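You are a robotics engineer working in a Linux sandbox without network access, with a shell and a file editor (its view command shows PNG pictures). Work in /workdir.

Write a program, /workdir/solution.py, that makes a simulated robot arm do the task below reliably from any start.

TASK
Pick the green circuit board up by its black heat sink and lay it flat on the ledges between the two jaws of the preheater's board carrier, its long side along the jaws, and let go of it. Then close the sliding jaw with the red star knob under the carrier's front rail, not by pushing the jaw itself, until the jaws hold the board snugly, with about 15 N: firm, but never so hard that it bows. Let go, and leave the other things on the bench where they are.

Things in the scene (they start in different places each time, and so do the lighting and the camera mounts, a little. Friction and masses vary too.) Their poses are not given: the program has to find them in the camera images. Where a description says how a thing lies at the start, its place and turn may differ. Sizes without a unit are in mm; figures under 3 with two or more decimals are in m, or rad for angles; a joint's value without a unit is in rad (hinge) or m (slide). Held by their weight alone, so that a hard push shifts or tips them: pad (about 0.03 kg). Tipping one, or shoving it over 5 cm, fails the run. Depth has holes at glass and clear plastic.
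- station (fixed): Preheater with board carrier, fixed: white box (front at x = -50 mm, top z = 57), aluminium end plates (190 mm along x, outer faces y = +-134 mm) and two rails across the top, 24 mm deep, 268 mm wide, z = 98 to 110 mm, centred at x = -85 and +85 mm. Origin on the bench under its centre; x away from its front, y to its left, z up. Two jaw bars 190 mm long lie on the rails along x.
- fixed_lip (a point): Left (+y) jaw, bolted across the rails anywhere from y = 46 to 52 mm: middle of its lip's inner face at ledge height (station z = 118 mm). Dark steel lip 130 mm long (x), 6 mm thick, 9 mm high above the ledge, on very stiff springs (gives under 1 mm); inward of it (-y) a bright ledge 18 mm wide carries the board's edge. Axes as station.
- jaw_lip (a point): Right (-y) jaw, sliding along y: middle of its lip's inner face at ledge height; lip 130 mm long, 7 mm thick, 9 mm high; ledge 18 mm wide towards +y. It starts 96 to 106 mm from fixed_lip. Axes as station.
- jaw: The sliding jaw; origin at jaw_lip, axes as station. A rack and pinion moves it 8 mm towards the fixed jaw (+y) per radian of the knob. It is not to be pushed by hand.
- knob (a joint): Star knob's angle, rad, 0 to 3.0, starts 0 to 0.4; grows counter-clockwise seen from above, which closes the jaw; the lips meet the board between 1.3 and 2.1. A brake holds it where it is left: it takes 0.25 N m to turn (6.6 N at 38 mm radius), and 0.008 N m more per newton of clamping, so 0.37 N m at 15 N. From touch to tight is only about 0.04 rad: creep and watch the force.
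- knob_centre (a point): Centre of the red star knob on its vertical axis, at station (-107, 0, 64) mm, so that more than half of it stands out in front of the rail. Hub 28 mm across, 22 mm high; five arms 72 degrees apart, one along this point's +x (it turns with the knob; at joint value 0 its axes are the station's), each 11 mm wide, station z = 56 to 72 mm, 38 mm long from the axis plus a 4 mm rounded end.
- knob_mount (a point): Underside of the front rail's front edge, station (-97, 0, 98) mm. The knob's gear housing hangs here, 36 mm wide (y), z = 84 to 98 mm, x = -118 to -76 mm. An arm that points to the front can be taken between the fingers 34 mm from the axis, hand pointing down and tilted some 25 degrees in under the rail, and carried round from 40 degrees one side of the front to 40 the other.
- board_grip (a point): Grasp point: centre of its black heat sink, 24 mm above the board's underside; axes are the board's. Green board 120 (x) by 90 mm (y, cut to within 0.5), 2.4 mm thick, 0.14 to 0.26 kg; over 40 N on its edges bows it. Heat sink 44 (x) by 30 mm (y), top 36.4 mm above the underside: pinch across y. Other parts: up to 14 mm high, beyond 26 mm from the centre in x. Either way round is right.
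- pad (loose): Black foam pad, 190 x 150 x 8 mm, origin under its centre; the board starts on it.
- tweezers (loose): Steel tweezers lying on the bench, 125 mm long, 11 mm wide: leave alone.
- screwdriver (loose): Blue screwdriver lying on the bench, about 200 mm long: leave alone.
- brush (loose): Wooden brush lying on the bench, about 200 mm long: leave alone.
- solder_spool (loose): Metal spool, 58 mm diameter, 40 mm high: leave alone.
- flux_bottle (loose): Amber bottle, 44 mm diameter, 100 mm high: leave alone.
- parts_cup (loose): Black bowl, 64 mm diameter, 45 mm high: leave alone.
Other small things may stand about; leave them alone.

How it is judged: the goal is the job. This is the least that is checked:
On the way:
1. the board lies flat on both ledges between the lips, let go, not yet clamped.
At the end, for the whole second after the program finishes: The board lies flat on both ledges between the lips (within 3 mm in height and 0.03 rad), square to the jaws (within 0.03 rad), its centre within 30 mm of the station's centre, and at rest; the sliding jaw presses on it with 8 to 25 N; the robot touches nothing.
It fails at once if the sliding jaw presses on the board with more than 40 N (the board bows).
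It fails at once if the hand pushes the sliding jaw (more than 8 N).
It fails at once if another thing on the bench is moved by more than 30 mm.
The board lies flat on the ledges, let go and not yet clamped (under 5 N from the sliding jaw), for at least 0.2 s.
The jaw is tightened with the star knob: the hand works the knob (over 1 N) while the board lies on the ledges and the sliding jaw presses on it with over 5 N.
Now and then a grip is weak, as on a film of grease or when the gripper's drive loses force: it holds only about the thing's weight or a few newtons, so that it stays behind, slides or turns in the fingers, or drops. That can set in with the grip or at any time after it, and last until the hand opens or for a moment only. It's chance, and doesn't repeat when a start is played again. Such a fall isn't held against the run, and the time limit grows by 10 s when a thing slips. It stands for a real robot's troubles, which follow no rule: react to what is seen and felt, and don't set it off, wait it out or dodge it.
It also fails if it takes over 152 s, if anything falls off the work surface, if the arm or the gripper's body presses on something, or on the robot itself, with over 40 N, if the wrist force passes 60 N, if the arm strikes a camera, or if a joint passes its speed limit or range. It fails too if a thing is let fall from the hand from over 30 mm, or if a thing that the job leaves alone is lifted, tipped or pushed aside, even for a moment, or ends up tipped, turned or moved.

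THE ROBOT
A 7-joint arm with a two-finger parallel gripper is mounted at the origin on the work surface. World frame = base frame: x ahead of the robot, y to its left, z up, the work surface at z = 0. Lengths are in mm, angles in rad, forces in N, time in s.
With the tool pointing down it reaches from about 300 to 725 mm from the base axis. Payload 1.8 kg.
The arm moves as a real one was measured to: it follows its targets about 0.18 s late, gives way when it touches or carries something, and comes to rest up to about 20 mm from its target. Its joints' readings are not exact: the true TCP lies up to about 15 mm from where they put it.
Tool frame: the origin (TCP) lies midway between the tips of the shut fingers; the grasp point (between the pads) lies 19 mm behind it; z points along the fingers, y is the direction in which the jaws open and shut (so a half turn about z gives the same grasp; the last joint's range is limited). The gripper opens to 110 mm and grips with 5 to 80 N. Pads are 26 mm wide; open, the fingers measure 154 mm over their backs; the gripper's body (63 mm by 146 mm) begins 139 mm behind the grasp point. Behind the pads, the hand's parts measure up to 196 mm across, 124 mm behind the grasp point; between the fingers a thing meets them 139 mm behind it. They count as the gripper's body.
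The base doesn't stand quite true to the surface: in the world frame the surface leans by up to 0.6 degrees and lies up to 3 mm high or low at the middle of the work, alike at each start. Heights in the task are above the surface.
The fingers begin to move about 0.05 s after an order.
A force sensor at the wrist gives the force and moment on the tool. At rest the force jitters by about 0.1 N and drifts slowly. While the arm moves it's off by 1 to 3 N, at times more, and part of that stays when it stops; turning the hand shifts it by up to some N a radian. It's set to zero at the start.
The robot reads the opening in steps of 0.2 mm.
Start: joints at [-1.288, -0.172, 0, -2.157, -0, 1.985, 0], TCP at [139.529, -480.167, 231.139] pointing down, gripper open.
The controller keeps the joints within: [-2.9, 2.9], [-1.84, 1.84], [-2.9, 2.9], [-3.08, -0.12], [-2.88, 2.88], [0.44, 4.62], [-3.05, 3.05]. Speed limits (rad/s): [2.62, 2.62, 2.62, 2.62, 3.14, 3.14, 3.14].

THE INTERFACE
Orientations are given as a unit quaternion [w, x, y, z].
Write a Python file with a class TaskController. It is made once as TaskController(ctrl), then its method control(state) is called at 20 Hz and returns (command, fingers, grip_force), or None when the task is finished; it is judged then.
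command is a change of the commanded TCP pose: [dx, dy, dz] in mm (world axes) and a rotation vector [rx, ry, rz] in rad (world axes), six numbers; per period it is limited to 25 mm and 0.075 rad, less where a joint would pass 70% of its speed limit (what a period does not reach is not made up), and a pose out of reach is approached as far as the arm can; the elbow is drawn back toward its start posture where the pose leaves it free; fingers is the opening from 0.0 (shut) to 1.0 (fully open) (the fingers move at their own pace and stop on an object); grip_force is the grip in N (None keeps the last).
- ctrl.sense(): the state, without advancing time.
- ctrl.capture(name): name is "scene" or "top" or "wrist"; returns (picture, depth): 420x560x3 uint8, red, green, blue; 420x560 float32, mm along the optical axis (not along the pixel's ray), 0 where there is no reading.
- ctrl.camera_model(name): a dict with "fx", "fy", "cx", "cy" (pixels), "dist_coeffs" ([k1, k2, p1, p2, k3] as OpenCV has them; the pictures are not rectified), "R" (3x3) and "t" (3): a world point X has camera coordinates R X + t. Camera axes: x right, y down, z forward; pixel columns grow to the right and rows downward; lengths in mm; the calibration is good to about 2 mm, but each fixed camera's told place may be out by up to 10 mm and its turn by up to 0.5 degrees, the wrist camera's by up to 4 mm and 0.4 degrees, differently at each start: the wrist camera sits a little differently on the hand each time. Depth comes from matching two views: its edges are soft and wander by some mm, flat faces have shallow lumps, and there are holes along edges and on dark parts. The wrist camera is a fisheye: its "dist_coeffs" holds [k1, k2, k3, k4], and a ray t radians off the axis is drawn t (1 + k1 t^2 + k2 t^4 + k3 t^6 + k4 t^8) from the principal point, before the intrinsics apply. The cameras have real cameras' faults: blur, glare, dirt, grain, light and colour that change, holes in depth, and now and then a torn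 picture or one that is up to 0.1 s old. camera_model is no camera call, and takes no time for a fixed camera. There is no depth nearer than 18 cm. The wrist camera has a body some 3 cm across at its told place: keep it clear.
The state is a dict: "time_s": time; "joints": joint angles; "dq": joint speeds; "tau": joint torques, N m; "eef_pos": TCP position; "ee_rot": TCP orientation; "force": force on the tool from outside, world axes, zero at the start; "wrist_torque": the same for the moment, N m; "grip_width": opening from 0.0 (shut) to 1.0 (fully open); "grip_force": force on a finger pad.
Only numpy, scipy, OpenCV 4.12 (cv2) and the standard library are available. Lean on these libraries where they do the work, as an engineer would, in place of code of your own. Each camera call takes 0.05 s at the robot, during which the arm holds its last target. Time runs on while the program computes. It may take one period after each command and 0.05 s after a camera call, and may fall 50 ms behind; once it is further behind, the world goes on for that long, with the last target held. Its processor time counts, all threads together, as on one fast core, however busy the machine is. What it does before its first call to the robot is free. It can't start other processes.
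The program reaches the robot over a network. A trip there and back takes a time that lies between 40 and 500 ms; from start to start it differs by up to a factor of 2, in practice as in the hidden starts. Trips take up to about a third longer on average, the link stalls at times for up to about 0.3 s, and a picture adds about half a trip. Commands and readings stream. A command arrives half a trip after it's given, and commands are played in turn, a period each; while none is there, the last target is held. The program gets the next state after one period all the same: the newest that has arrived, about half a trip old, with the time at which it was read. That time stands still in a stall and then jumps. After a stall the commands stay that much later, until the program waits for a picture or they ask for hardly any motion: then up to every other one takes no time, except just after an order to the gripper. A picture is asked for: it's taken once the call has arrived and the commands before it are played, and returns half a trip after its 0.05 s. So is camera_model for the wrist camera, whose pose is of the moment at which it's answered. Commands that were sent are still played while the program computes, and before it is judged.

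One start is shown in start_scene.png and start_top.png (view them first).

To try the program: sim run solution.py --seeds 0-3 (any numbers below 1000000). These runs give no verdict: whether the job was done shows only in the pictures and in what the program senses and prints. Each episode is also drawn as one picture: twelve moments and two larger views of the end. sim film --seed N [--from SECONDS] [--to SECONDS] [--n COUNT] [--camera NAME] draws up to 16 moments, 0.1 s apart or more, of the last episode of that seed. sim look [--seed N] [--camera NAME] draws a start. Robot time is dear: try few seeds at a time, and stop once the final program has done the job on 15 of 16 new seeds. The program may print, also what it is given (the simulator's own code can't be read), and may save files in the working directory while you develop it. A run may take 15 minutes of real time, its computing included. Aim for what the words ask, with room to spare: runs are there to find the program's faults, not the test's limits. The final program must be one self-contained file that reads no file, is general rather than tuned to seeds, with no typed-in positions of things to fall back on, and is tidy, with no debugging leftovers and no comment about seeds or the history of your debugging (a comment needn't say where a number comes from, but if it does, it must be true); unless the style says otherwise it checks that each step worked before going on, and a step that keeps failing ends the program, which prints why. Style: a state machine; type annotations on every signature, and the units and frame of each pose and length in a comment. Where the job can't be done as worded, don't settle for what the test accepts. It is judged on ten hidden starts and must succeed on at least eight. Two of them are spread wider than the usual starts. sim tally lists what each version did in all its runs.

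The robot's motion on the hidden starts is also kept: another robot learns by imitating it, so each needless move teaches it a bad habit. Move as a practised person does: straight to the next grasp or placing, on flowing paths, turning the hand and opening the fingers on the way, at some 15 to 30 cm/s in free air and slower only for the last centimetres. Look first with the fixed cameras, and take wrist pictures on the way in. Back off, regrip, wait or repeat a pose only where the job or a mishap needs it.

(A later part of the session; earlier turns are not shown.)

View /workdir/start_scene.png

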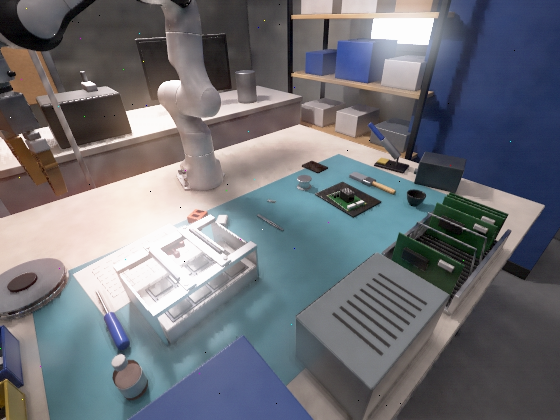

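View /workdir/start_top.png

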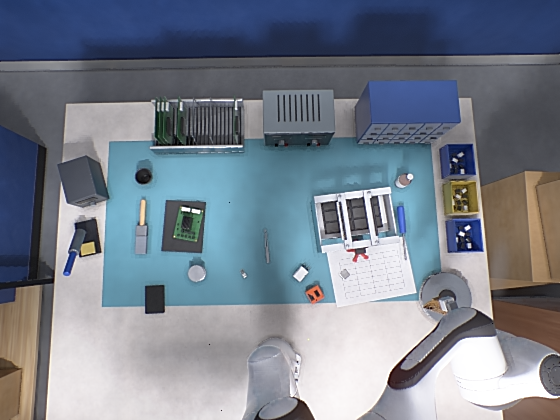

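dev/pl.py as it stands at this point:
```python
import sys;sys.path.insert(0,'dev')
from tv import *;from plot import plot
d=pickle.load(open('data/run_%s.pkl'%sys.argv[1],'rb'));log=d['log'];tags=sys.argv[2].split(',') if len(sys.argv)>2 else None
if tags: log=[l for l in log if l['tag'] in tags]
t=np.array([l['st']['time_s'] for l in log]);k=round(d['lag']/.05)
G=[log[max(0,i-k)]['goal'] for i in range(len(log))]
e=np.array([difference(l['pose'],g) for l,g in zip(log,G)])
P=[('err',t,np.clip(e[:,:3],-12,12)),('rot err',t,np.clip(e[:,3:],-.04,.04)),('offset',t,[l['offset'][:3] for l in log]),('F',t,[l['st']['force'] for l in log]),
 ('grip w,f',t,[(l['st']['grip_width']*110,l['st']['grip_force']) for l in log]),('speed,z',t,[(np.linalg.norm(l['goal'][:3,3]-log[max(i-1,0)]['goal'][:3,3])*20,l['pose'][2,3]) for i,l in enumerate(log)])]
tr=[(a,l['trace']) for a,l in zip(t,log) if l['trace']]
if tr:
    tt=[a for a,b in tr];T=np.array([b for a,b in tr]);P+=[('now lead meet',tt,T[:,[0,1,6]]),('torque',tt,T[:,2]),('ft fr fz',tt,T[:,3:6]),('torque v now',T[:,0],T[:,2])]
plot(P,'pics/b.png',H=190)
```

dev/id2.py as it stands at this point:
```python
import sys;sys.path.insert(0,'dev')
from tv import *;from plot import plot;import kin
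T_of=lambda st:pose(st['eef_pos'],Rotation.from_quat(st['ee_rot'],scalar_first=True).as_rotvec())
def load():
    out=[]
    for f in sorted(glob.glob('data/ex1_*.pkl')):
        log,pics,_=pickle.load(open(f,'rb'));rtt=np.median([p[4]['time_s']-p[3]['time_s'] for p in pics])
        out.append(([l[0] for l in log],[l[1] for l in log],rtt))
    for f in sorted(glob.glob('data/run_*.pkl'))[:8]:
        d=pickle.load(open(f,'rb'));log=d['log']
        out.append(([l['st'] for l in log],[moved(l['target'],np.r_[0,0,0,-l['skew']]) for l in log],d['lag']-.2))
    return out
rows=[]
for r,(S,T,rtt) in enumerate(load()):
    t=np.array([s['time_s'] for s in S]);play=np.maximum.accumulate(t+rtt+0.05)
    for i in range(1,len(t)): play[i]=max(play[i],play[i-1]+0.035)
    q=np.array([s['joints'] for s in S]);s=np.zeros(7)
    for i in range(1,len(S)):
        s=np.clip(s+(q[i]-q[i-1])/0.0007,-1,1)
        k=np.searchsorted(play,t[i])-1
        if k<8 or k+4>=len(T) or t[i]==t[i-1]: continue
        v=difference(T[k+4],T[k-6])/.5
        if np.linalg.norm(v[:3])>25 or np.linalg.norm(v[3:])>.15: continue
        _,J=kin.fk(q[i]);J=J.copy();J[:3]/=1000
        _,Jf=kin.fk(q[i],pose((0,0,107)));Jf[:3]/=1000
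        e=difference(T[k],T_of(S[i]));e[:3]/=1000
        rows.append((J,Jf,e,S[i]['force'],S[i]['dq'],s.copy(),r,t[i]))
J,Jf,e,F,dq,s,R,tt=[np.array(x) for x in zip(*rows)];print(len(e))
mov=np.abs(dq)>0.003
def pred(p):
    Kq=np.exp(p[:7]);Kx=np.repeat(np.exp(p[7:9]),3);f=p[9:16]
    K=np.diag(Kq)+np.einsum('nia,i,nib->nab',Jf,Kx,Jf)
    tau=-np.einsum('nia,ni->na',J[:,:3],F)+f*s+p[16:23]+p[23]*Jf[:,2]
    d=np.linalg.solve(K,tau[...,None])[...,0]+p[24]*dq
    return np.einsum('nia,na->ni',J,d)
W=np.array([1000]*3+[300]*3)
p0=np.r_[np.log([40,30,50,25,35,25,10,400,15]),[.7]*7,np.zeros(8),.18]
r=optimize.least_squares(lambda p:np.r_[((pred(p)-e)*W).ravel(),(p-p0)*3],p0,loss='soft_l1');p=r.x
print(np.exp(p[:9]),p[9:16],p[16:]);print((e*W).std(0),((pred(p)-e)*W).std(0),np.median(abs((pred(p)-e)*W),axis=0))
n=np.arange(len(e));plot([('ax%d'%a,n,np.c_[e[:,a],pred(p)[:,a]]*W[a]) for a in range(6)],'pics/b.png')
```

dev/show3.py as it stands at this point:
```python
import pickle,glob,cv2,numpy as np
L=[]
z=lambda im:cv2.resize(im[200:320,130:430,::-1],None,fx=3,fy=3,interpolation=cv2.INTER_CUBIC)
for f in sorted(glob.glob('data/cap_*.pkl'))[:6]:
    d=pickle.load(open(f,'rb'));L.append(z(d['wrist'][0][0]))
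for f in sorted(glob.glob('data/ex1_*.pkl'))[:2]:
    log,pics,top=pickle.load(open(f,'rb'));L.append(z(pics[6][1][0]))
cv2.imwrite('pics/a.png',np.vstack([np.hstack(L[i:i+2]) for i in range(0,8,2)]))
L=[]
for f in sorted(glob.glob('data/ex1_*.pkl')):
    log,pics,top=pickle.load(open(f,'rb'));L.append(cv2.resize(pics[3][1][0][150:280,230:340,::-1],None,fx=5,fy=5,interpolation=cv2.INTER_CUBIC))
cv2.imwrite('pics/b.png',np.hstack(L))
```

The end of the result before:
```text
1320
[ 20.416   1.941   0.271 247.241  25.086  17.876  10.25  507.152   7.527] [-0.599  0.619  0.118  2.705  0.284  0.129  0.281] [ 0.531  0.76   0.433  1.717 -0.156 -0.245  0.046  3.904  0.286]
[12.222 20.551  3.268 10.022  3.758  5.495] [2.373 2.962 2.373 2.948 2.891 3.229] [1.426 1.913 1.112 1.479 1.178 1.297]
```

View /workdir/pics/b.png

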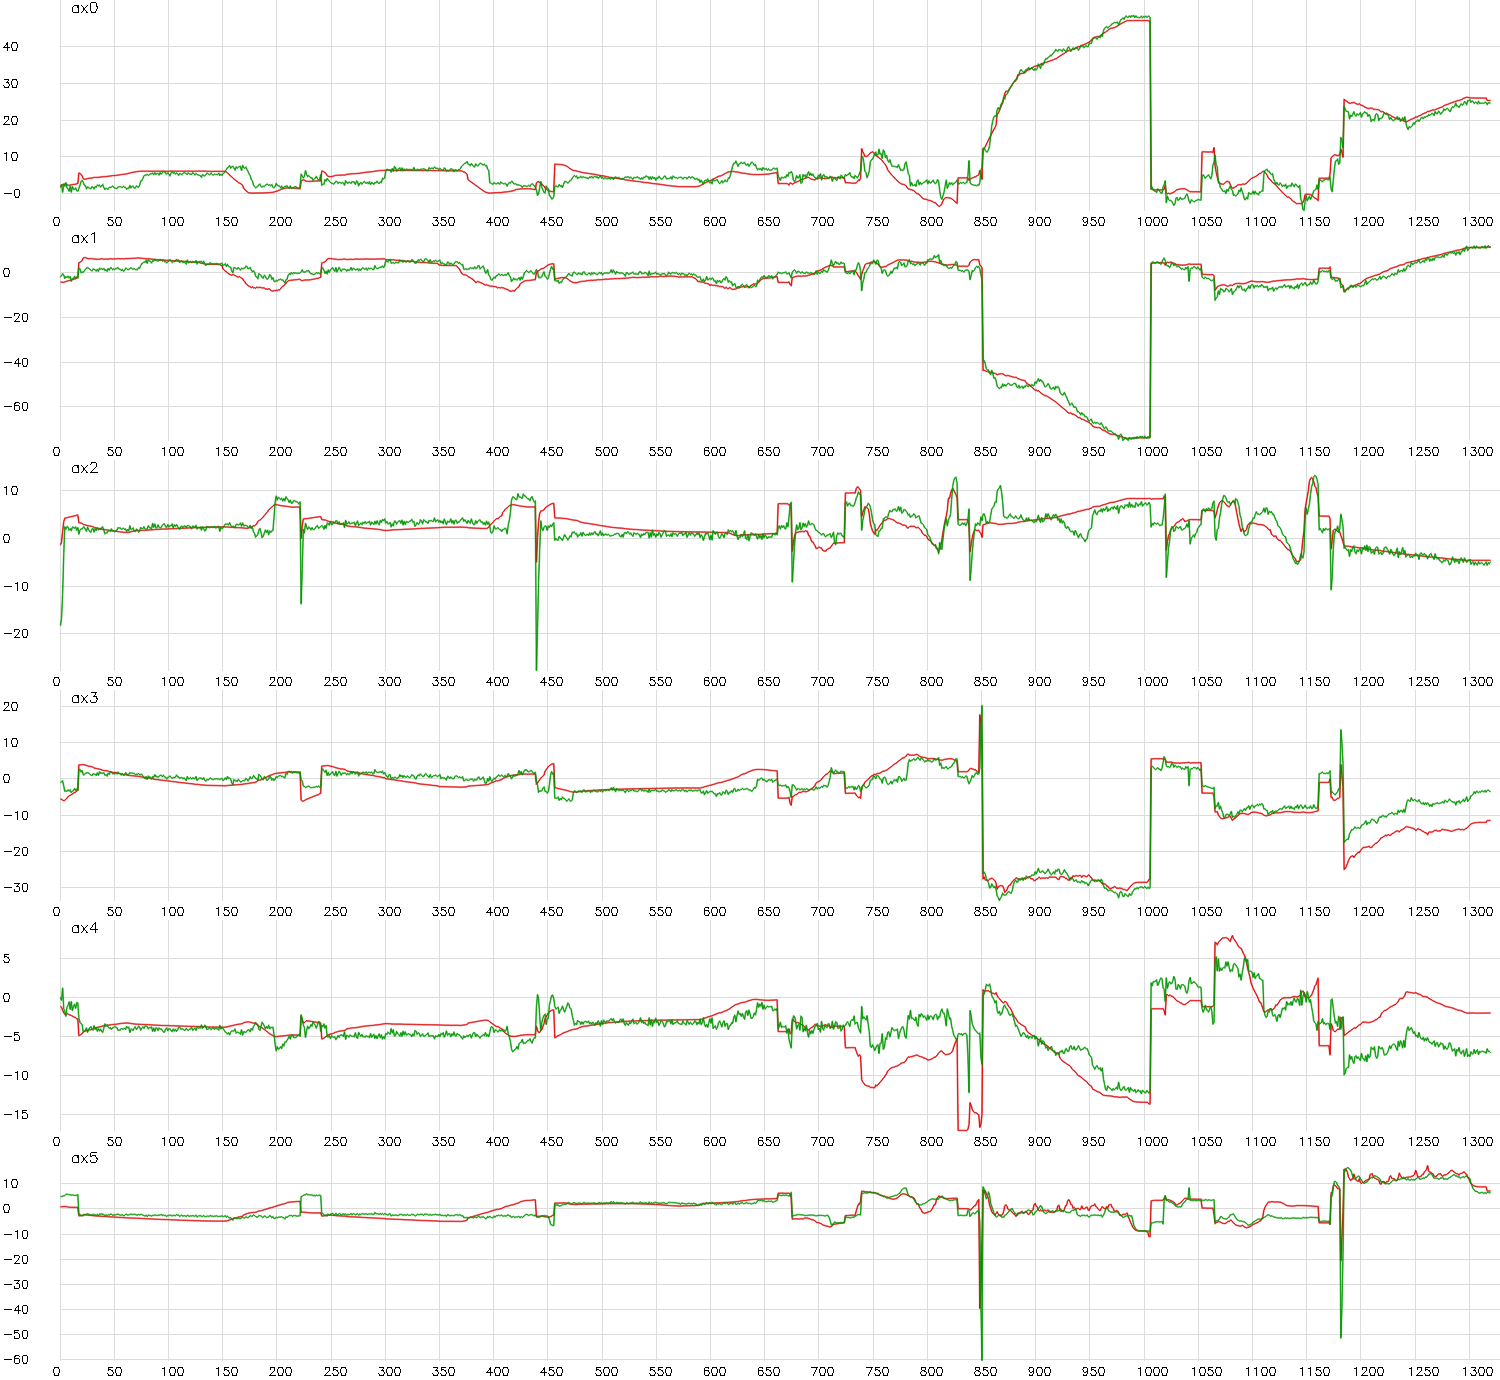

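```bash
cd /workdir; cat > dev/id3.py <<'E'
import sys;sys.path.insert(0,'dev')
src=open('dev/id2.py').read();exec(src[:src.index('rows=[]')])
def greg(q):
    T=np.eye(4);Ts=[]
    for (a,d,al),t in zip(kin.DH,q):
        c,s,ca,sa=np.cos(t),np.sin(t),np.cos(al),np.sin(al)
        T=T@np.array([[c,-s,0,a/1000],[s*ca,c*ca,-sa,-sa*d/1000],[s*sa,c*sa,ca,ca*d/1000],[0,0,0,1]]);Ts.append(T)
    Y=np.zeros((7,28))
    for j in range(7):
        w=np.cross([0,0,9.81],Ts[j][:3,2])
        for i in range(j,7): Y[j,4*i]=w@(Ts[i][:3,3]-Ts[j][:3,3]);Y[j,4*i+1:4*i+4]=w@Ts[i][:3,:3]
    return Y
rows=[]
for r,(S,T,rtt) in enumerate(load()):
    t=np.array([s['time_s'] for s in S]);play=np.maximum.accumulate(t+rtt+0.05)
    for i in range(1,len(t)): play[i]=max(play[i],play[i-1]+0.035)
    for i in range(1,len(S)-1):
        k=np.searchsorted(play,t[i])-1;q=S[i]['joints']
        if k<8 or k+4>=len(T) or t[i]==t[i-1]: continue
        v=difference(T[k+4],T[k-6])/.5
        _,J=kin.fk(q);J=J.copy();J[:3]/=1000
        e=difference(T[k],T_of(S[i]));e[:3]/=1000
        acc=np.abs(S[i+1]['dq']-S[i-1]['dq']).max()/(t[i+1]-t[i-1])
        rows.append((J,greg(q),e,S[i]['force'],S[i]['dq'],S[i]['tau'],q,r,t[i],np.linalg.norm(v[:3])+150*np.linalg.norm(v[3:]),acc))
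J,Y,e,F,dq,tau,q,R,tt,v,acc=[np.array(x) for x in zip(*rows)];print(len(e))
JF=np.einsum('nia,ni->na',J[:,:3],F*(np.linalg.norm(F,axis=1,keepdims=True)>1.6))
A=np.concatenate([Y,np.sign(dq)[...,None]*np.eye(7),dq[...,None]*np.eye(7)],2);ok=(np.abs(dq)>.006)&(acc<.4)[:,None]
y=tau+JF
r=optimize.least_squares(lambda p:np.r_[A[ok]@p-y[ok],p*1e-3],np.zeros(42),jac=lambda p:np.r_[A[ok],np.eye(42)*1e-3],loss='soft_l1',f_scale=.1);p=r.x
print('fric',p[28:35],'visc',p[35:],'res',np.median(abs(r.fun)))
fr=y-Y@p[:28]
plot([('j%d friction vs dq'%(j+1),np.sort(np.clip(dq[:,j],-.1,.1)),np.clip(fr[np.argsort(dq[:,j]),j],-3,3)) for j in range(7)],'pics/a.png',H=170)
tr=tau-Y@p[:28];m=(v<25)&(acc<.3)
J,e,tr,dq,q=J[m],e[m],tr[m],dq[m],q[m]
z=np.array([kin.fk(a)[0][:3,2] for a in q])
def pred(p):
    Jf=J.copy();Jf[:,:3]+=np.cross(J[:,3:],(-p[9]*z)[:,:,None],axis=1)
    K=np.diag(np.exp(p[:7]))+np.einsum('nia,i,nib->nab',Jf,np.repeat(np.exp(p[7:9]),3),Jf)
    return np.einsum('nia,na->ni',J,np.linalg.solve(K,(tr+p[10:17]+p[17]*Jf[:,2])[...,None])[...,0]+p[18]*dq)
W=np.array([1000]*3+[300]*3)
p0=np.r_[np.log([40,30,50,25,35,25,10,400,15]),.24,np.zeros(8),.18]
r=optimize.least_squares(lambda p:np.r_[((pred(p)-e)*W).ravel(),(p-p0)*3],p0,loss='soft_l1');p=r.x
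print(np.exp(p[:9]),p[9:]);print((e*W).std(0),((pred(p)-e)*W).std(0),np.median(abs((pred(p)-e)*W),axis=0))
n=np.arange(len(e));plot([('ax%d'%a,n,np.c_[e[:,a],pred(p)[:,a]]*W[a]) for a in range(6)],'pics/b.png')
E
python3 dev/id3.py
```

View /workdir/pics/a.png

View /workdir/pics/b.png

```text
2513
fric [0.757 1.155 0.175 0.922 0.838 0.647 0.506] visc [ 0.52  -0.22   6.486  0.331 -0.096 -0.357  0.018] res 0.07931365324936945
[ 66.987  23.745  58.932  30.295  31.84   23.341   9.315 397.403  15.052] [ 0.286  0.287  1.08   0.017 -1.141 -0.091 -0.423  0.049  4.003  0.23 ]
[12.346 20.35   3.207  9.671  3.554  5.33 ] [0.848 0.888 0.669 3.934 2.289 0.947] [0.336 0.583 0.489 0.525 0.93  0.451]
```

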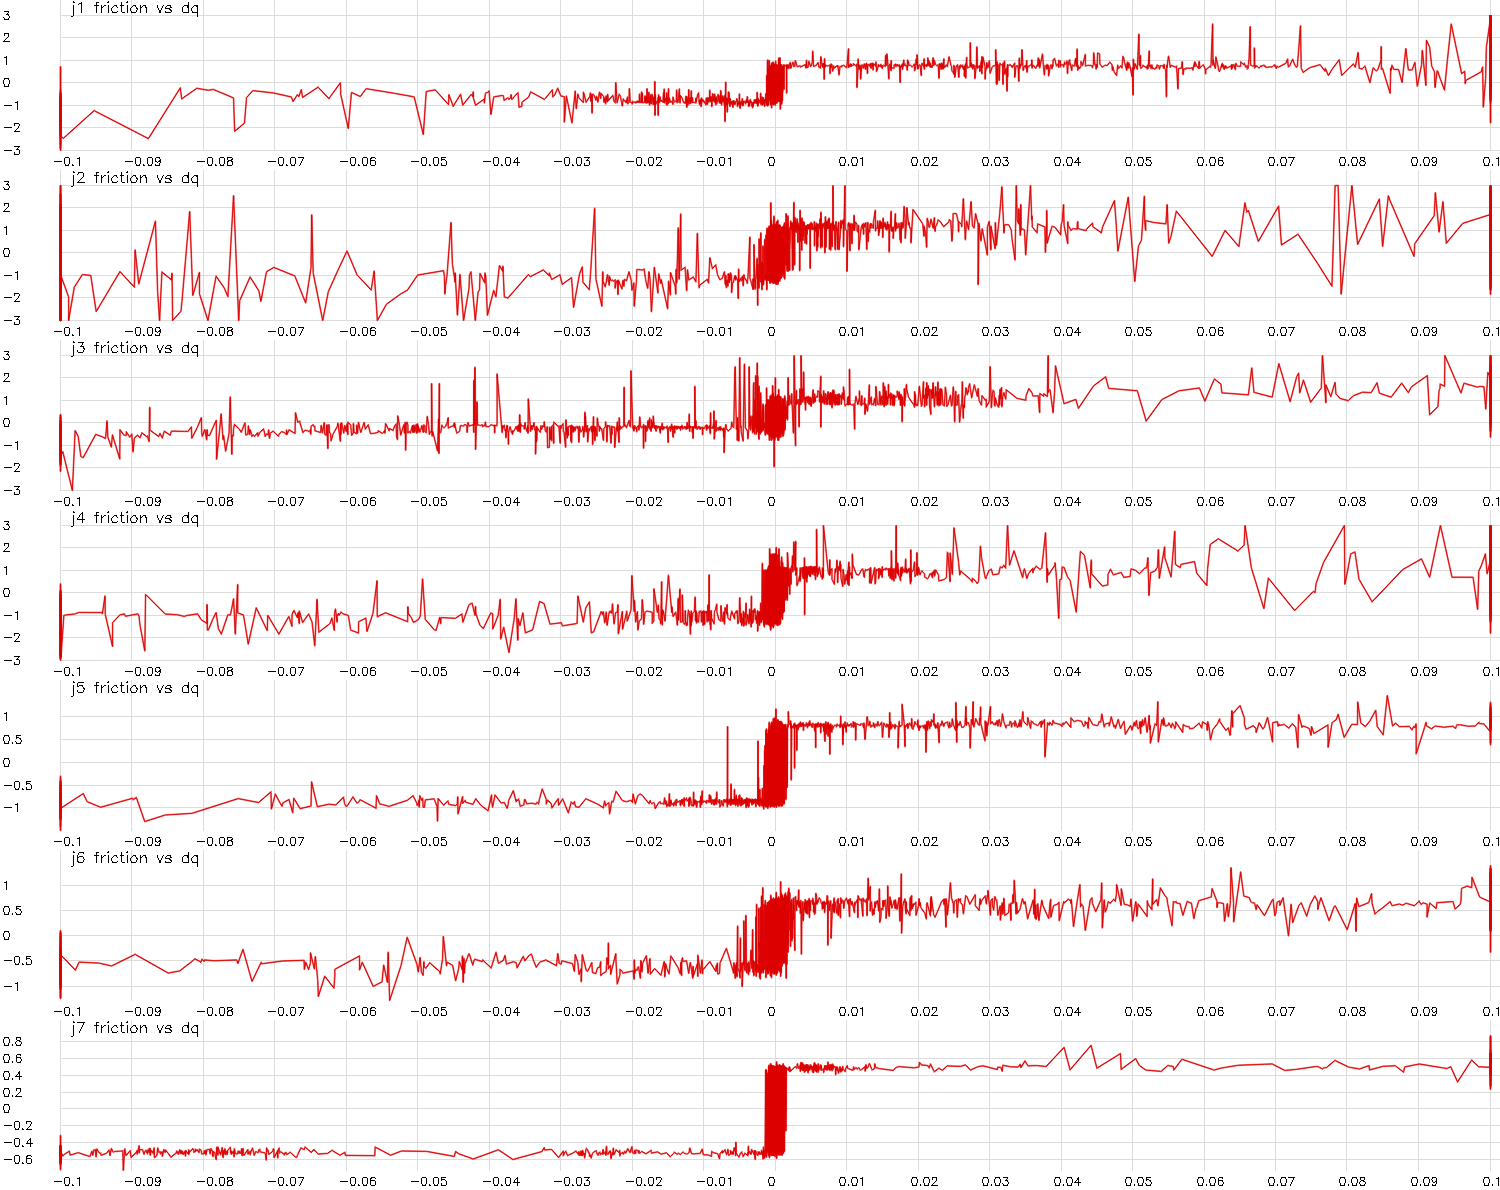

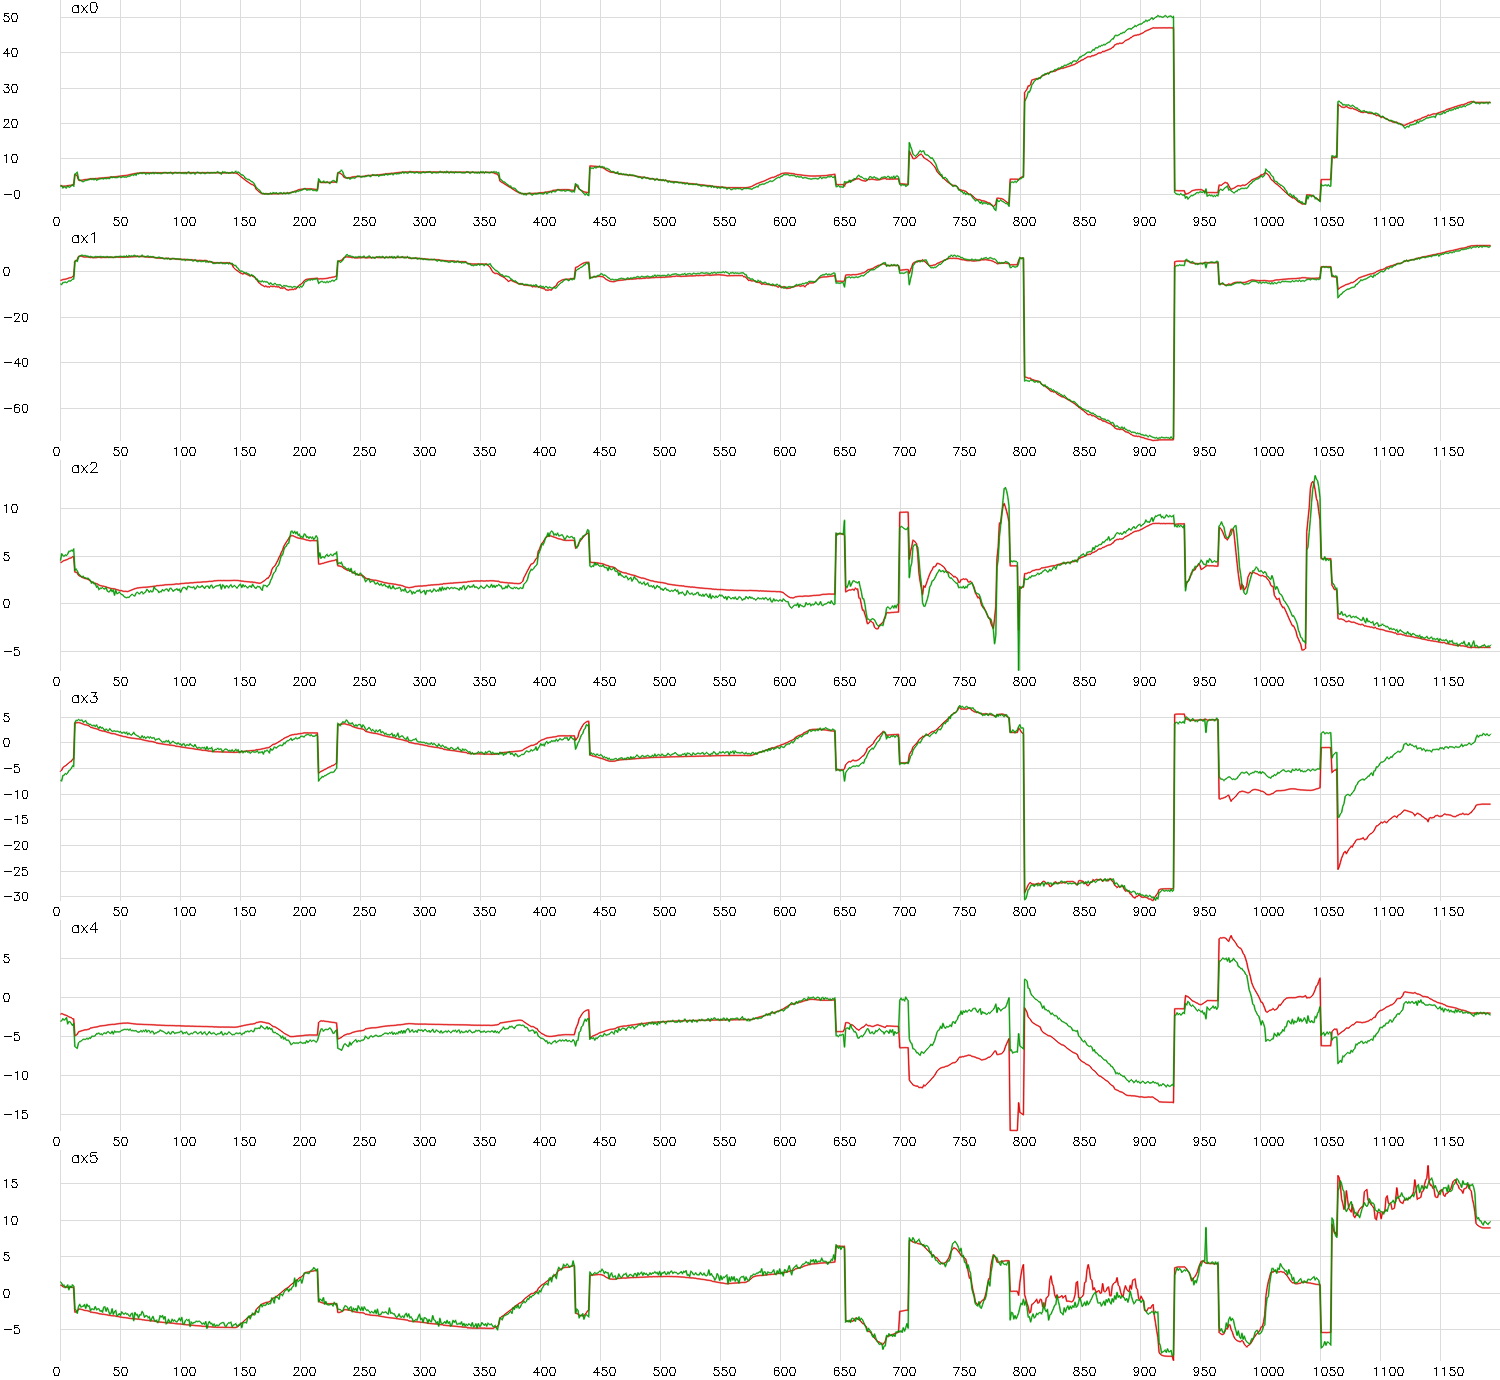

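```bash
cd /workdir; python3 dev/pl.py 19480 TURN_KNOB,WITHDRAW; cat > dev/id4.py <<'E'
import sys;sys.path.insert(0,'dev')
src=open('dev/id2.py').read();exec(src[:src.index('rows=[]')])
q0=np.array([-1.288,-0.172,0,-2.157,0,1.985,0]);A=[];y=[];Rr=[]
for r,(S,T,rtt) in enumerate(load()):
    for s in S:
        q=s['joints'];_,J=kin.fk(q);n=np.linalg.svd(J)[2][-1];n*=np.sign(n[2])
        v=J@s['dq'];A.append(n*(q0-q));y.append(n@s['dq']);Rr.append((np.linalg.norm(v[:3])+150*np.linalg.norm(v[3:]),n[2],q[2],r))
A,y,Rr=map(np.array,(A,y,Rr))
for cols in ([2],[1,2,3,4,5],list(range(7))):
    r=optimize.least_squares(lambda w:A[:,cols]@w-y,np.zeros(len(cols)),loss='soft_l1',f_scale=.01);print(cols,r.x,np.median(abs(r.fun)),np.median(abs(y)))
    if len(cols)==1: p1=A[:,cols]@r.x
n=np.arange(len(y));plot([('null vel',n,np.clip(np.c_[y,p1,A@r.x],-.3,.3)),('speed',n,Rr[:,0]),('n3,q3',n,Rr[:,1:3])],'pics/a.png',W=1900,H=300)
E
python3 dev/id4.py
```

View /workdir/pics/a.png

View /workdir/pics/b.png

```text
[2] [0.434] 0.02456371873990865 0.025271321225303903
[1, 2, 3, 4, 5] [-1.501  0.607  0.15   2.46   6.174] 0.010727779103900272 0.025271321225303903
[0, 1, 2, 3, 4, 5, 6] [ 0.005 -1.814  0.642 -0.336  2.665  6.872  0.004] 0.009021074803263814 0.025271321225303903
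```

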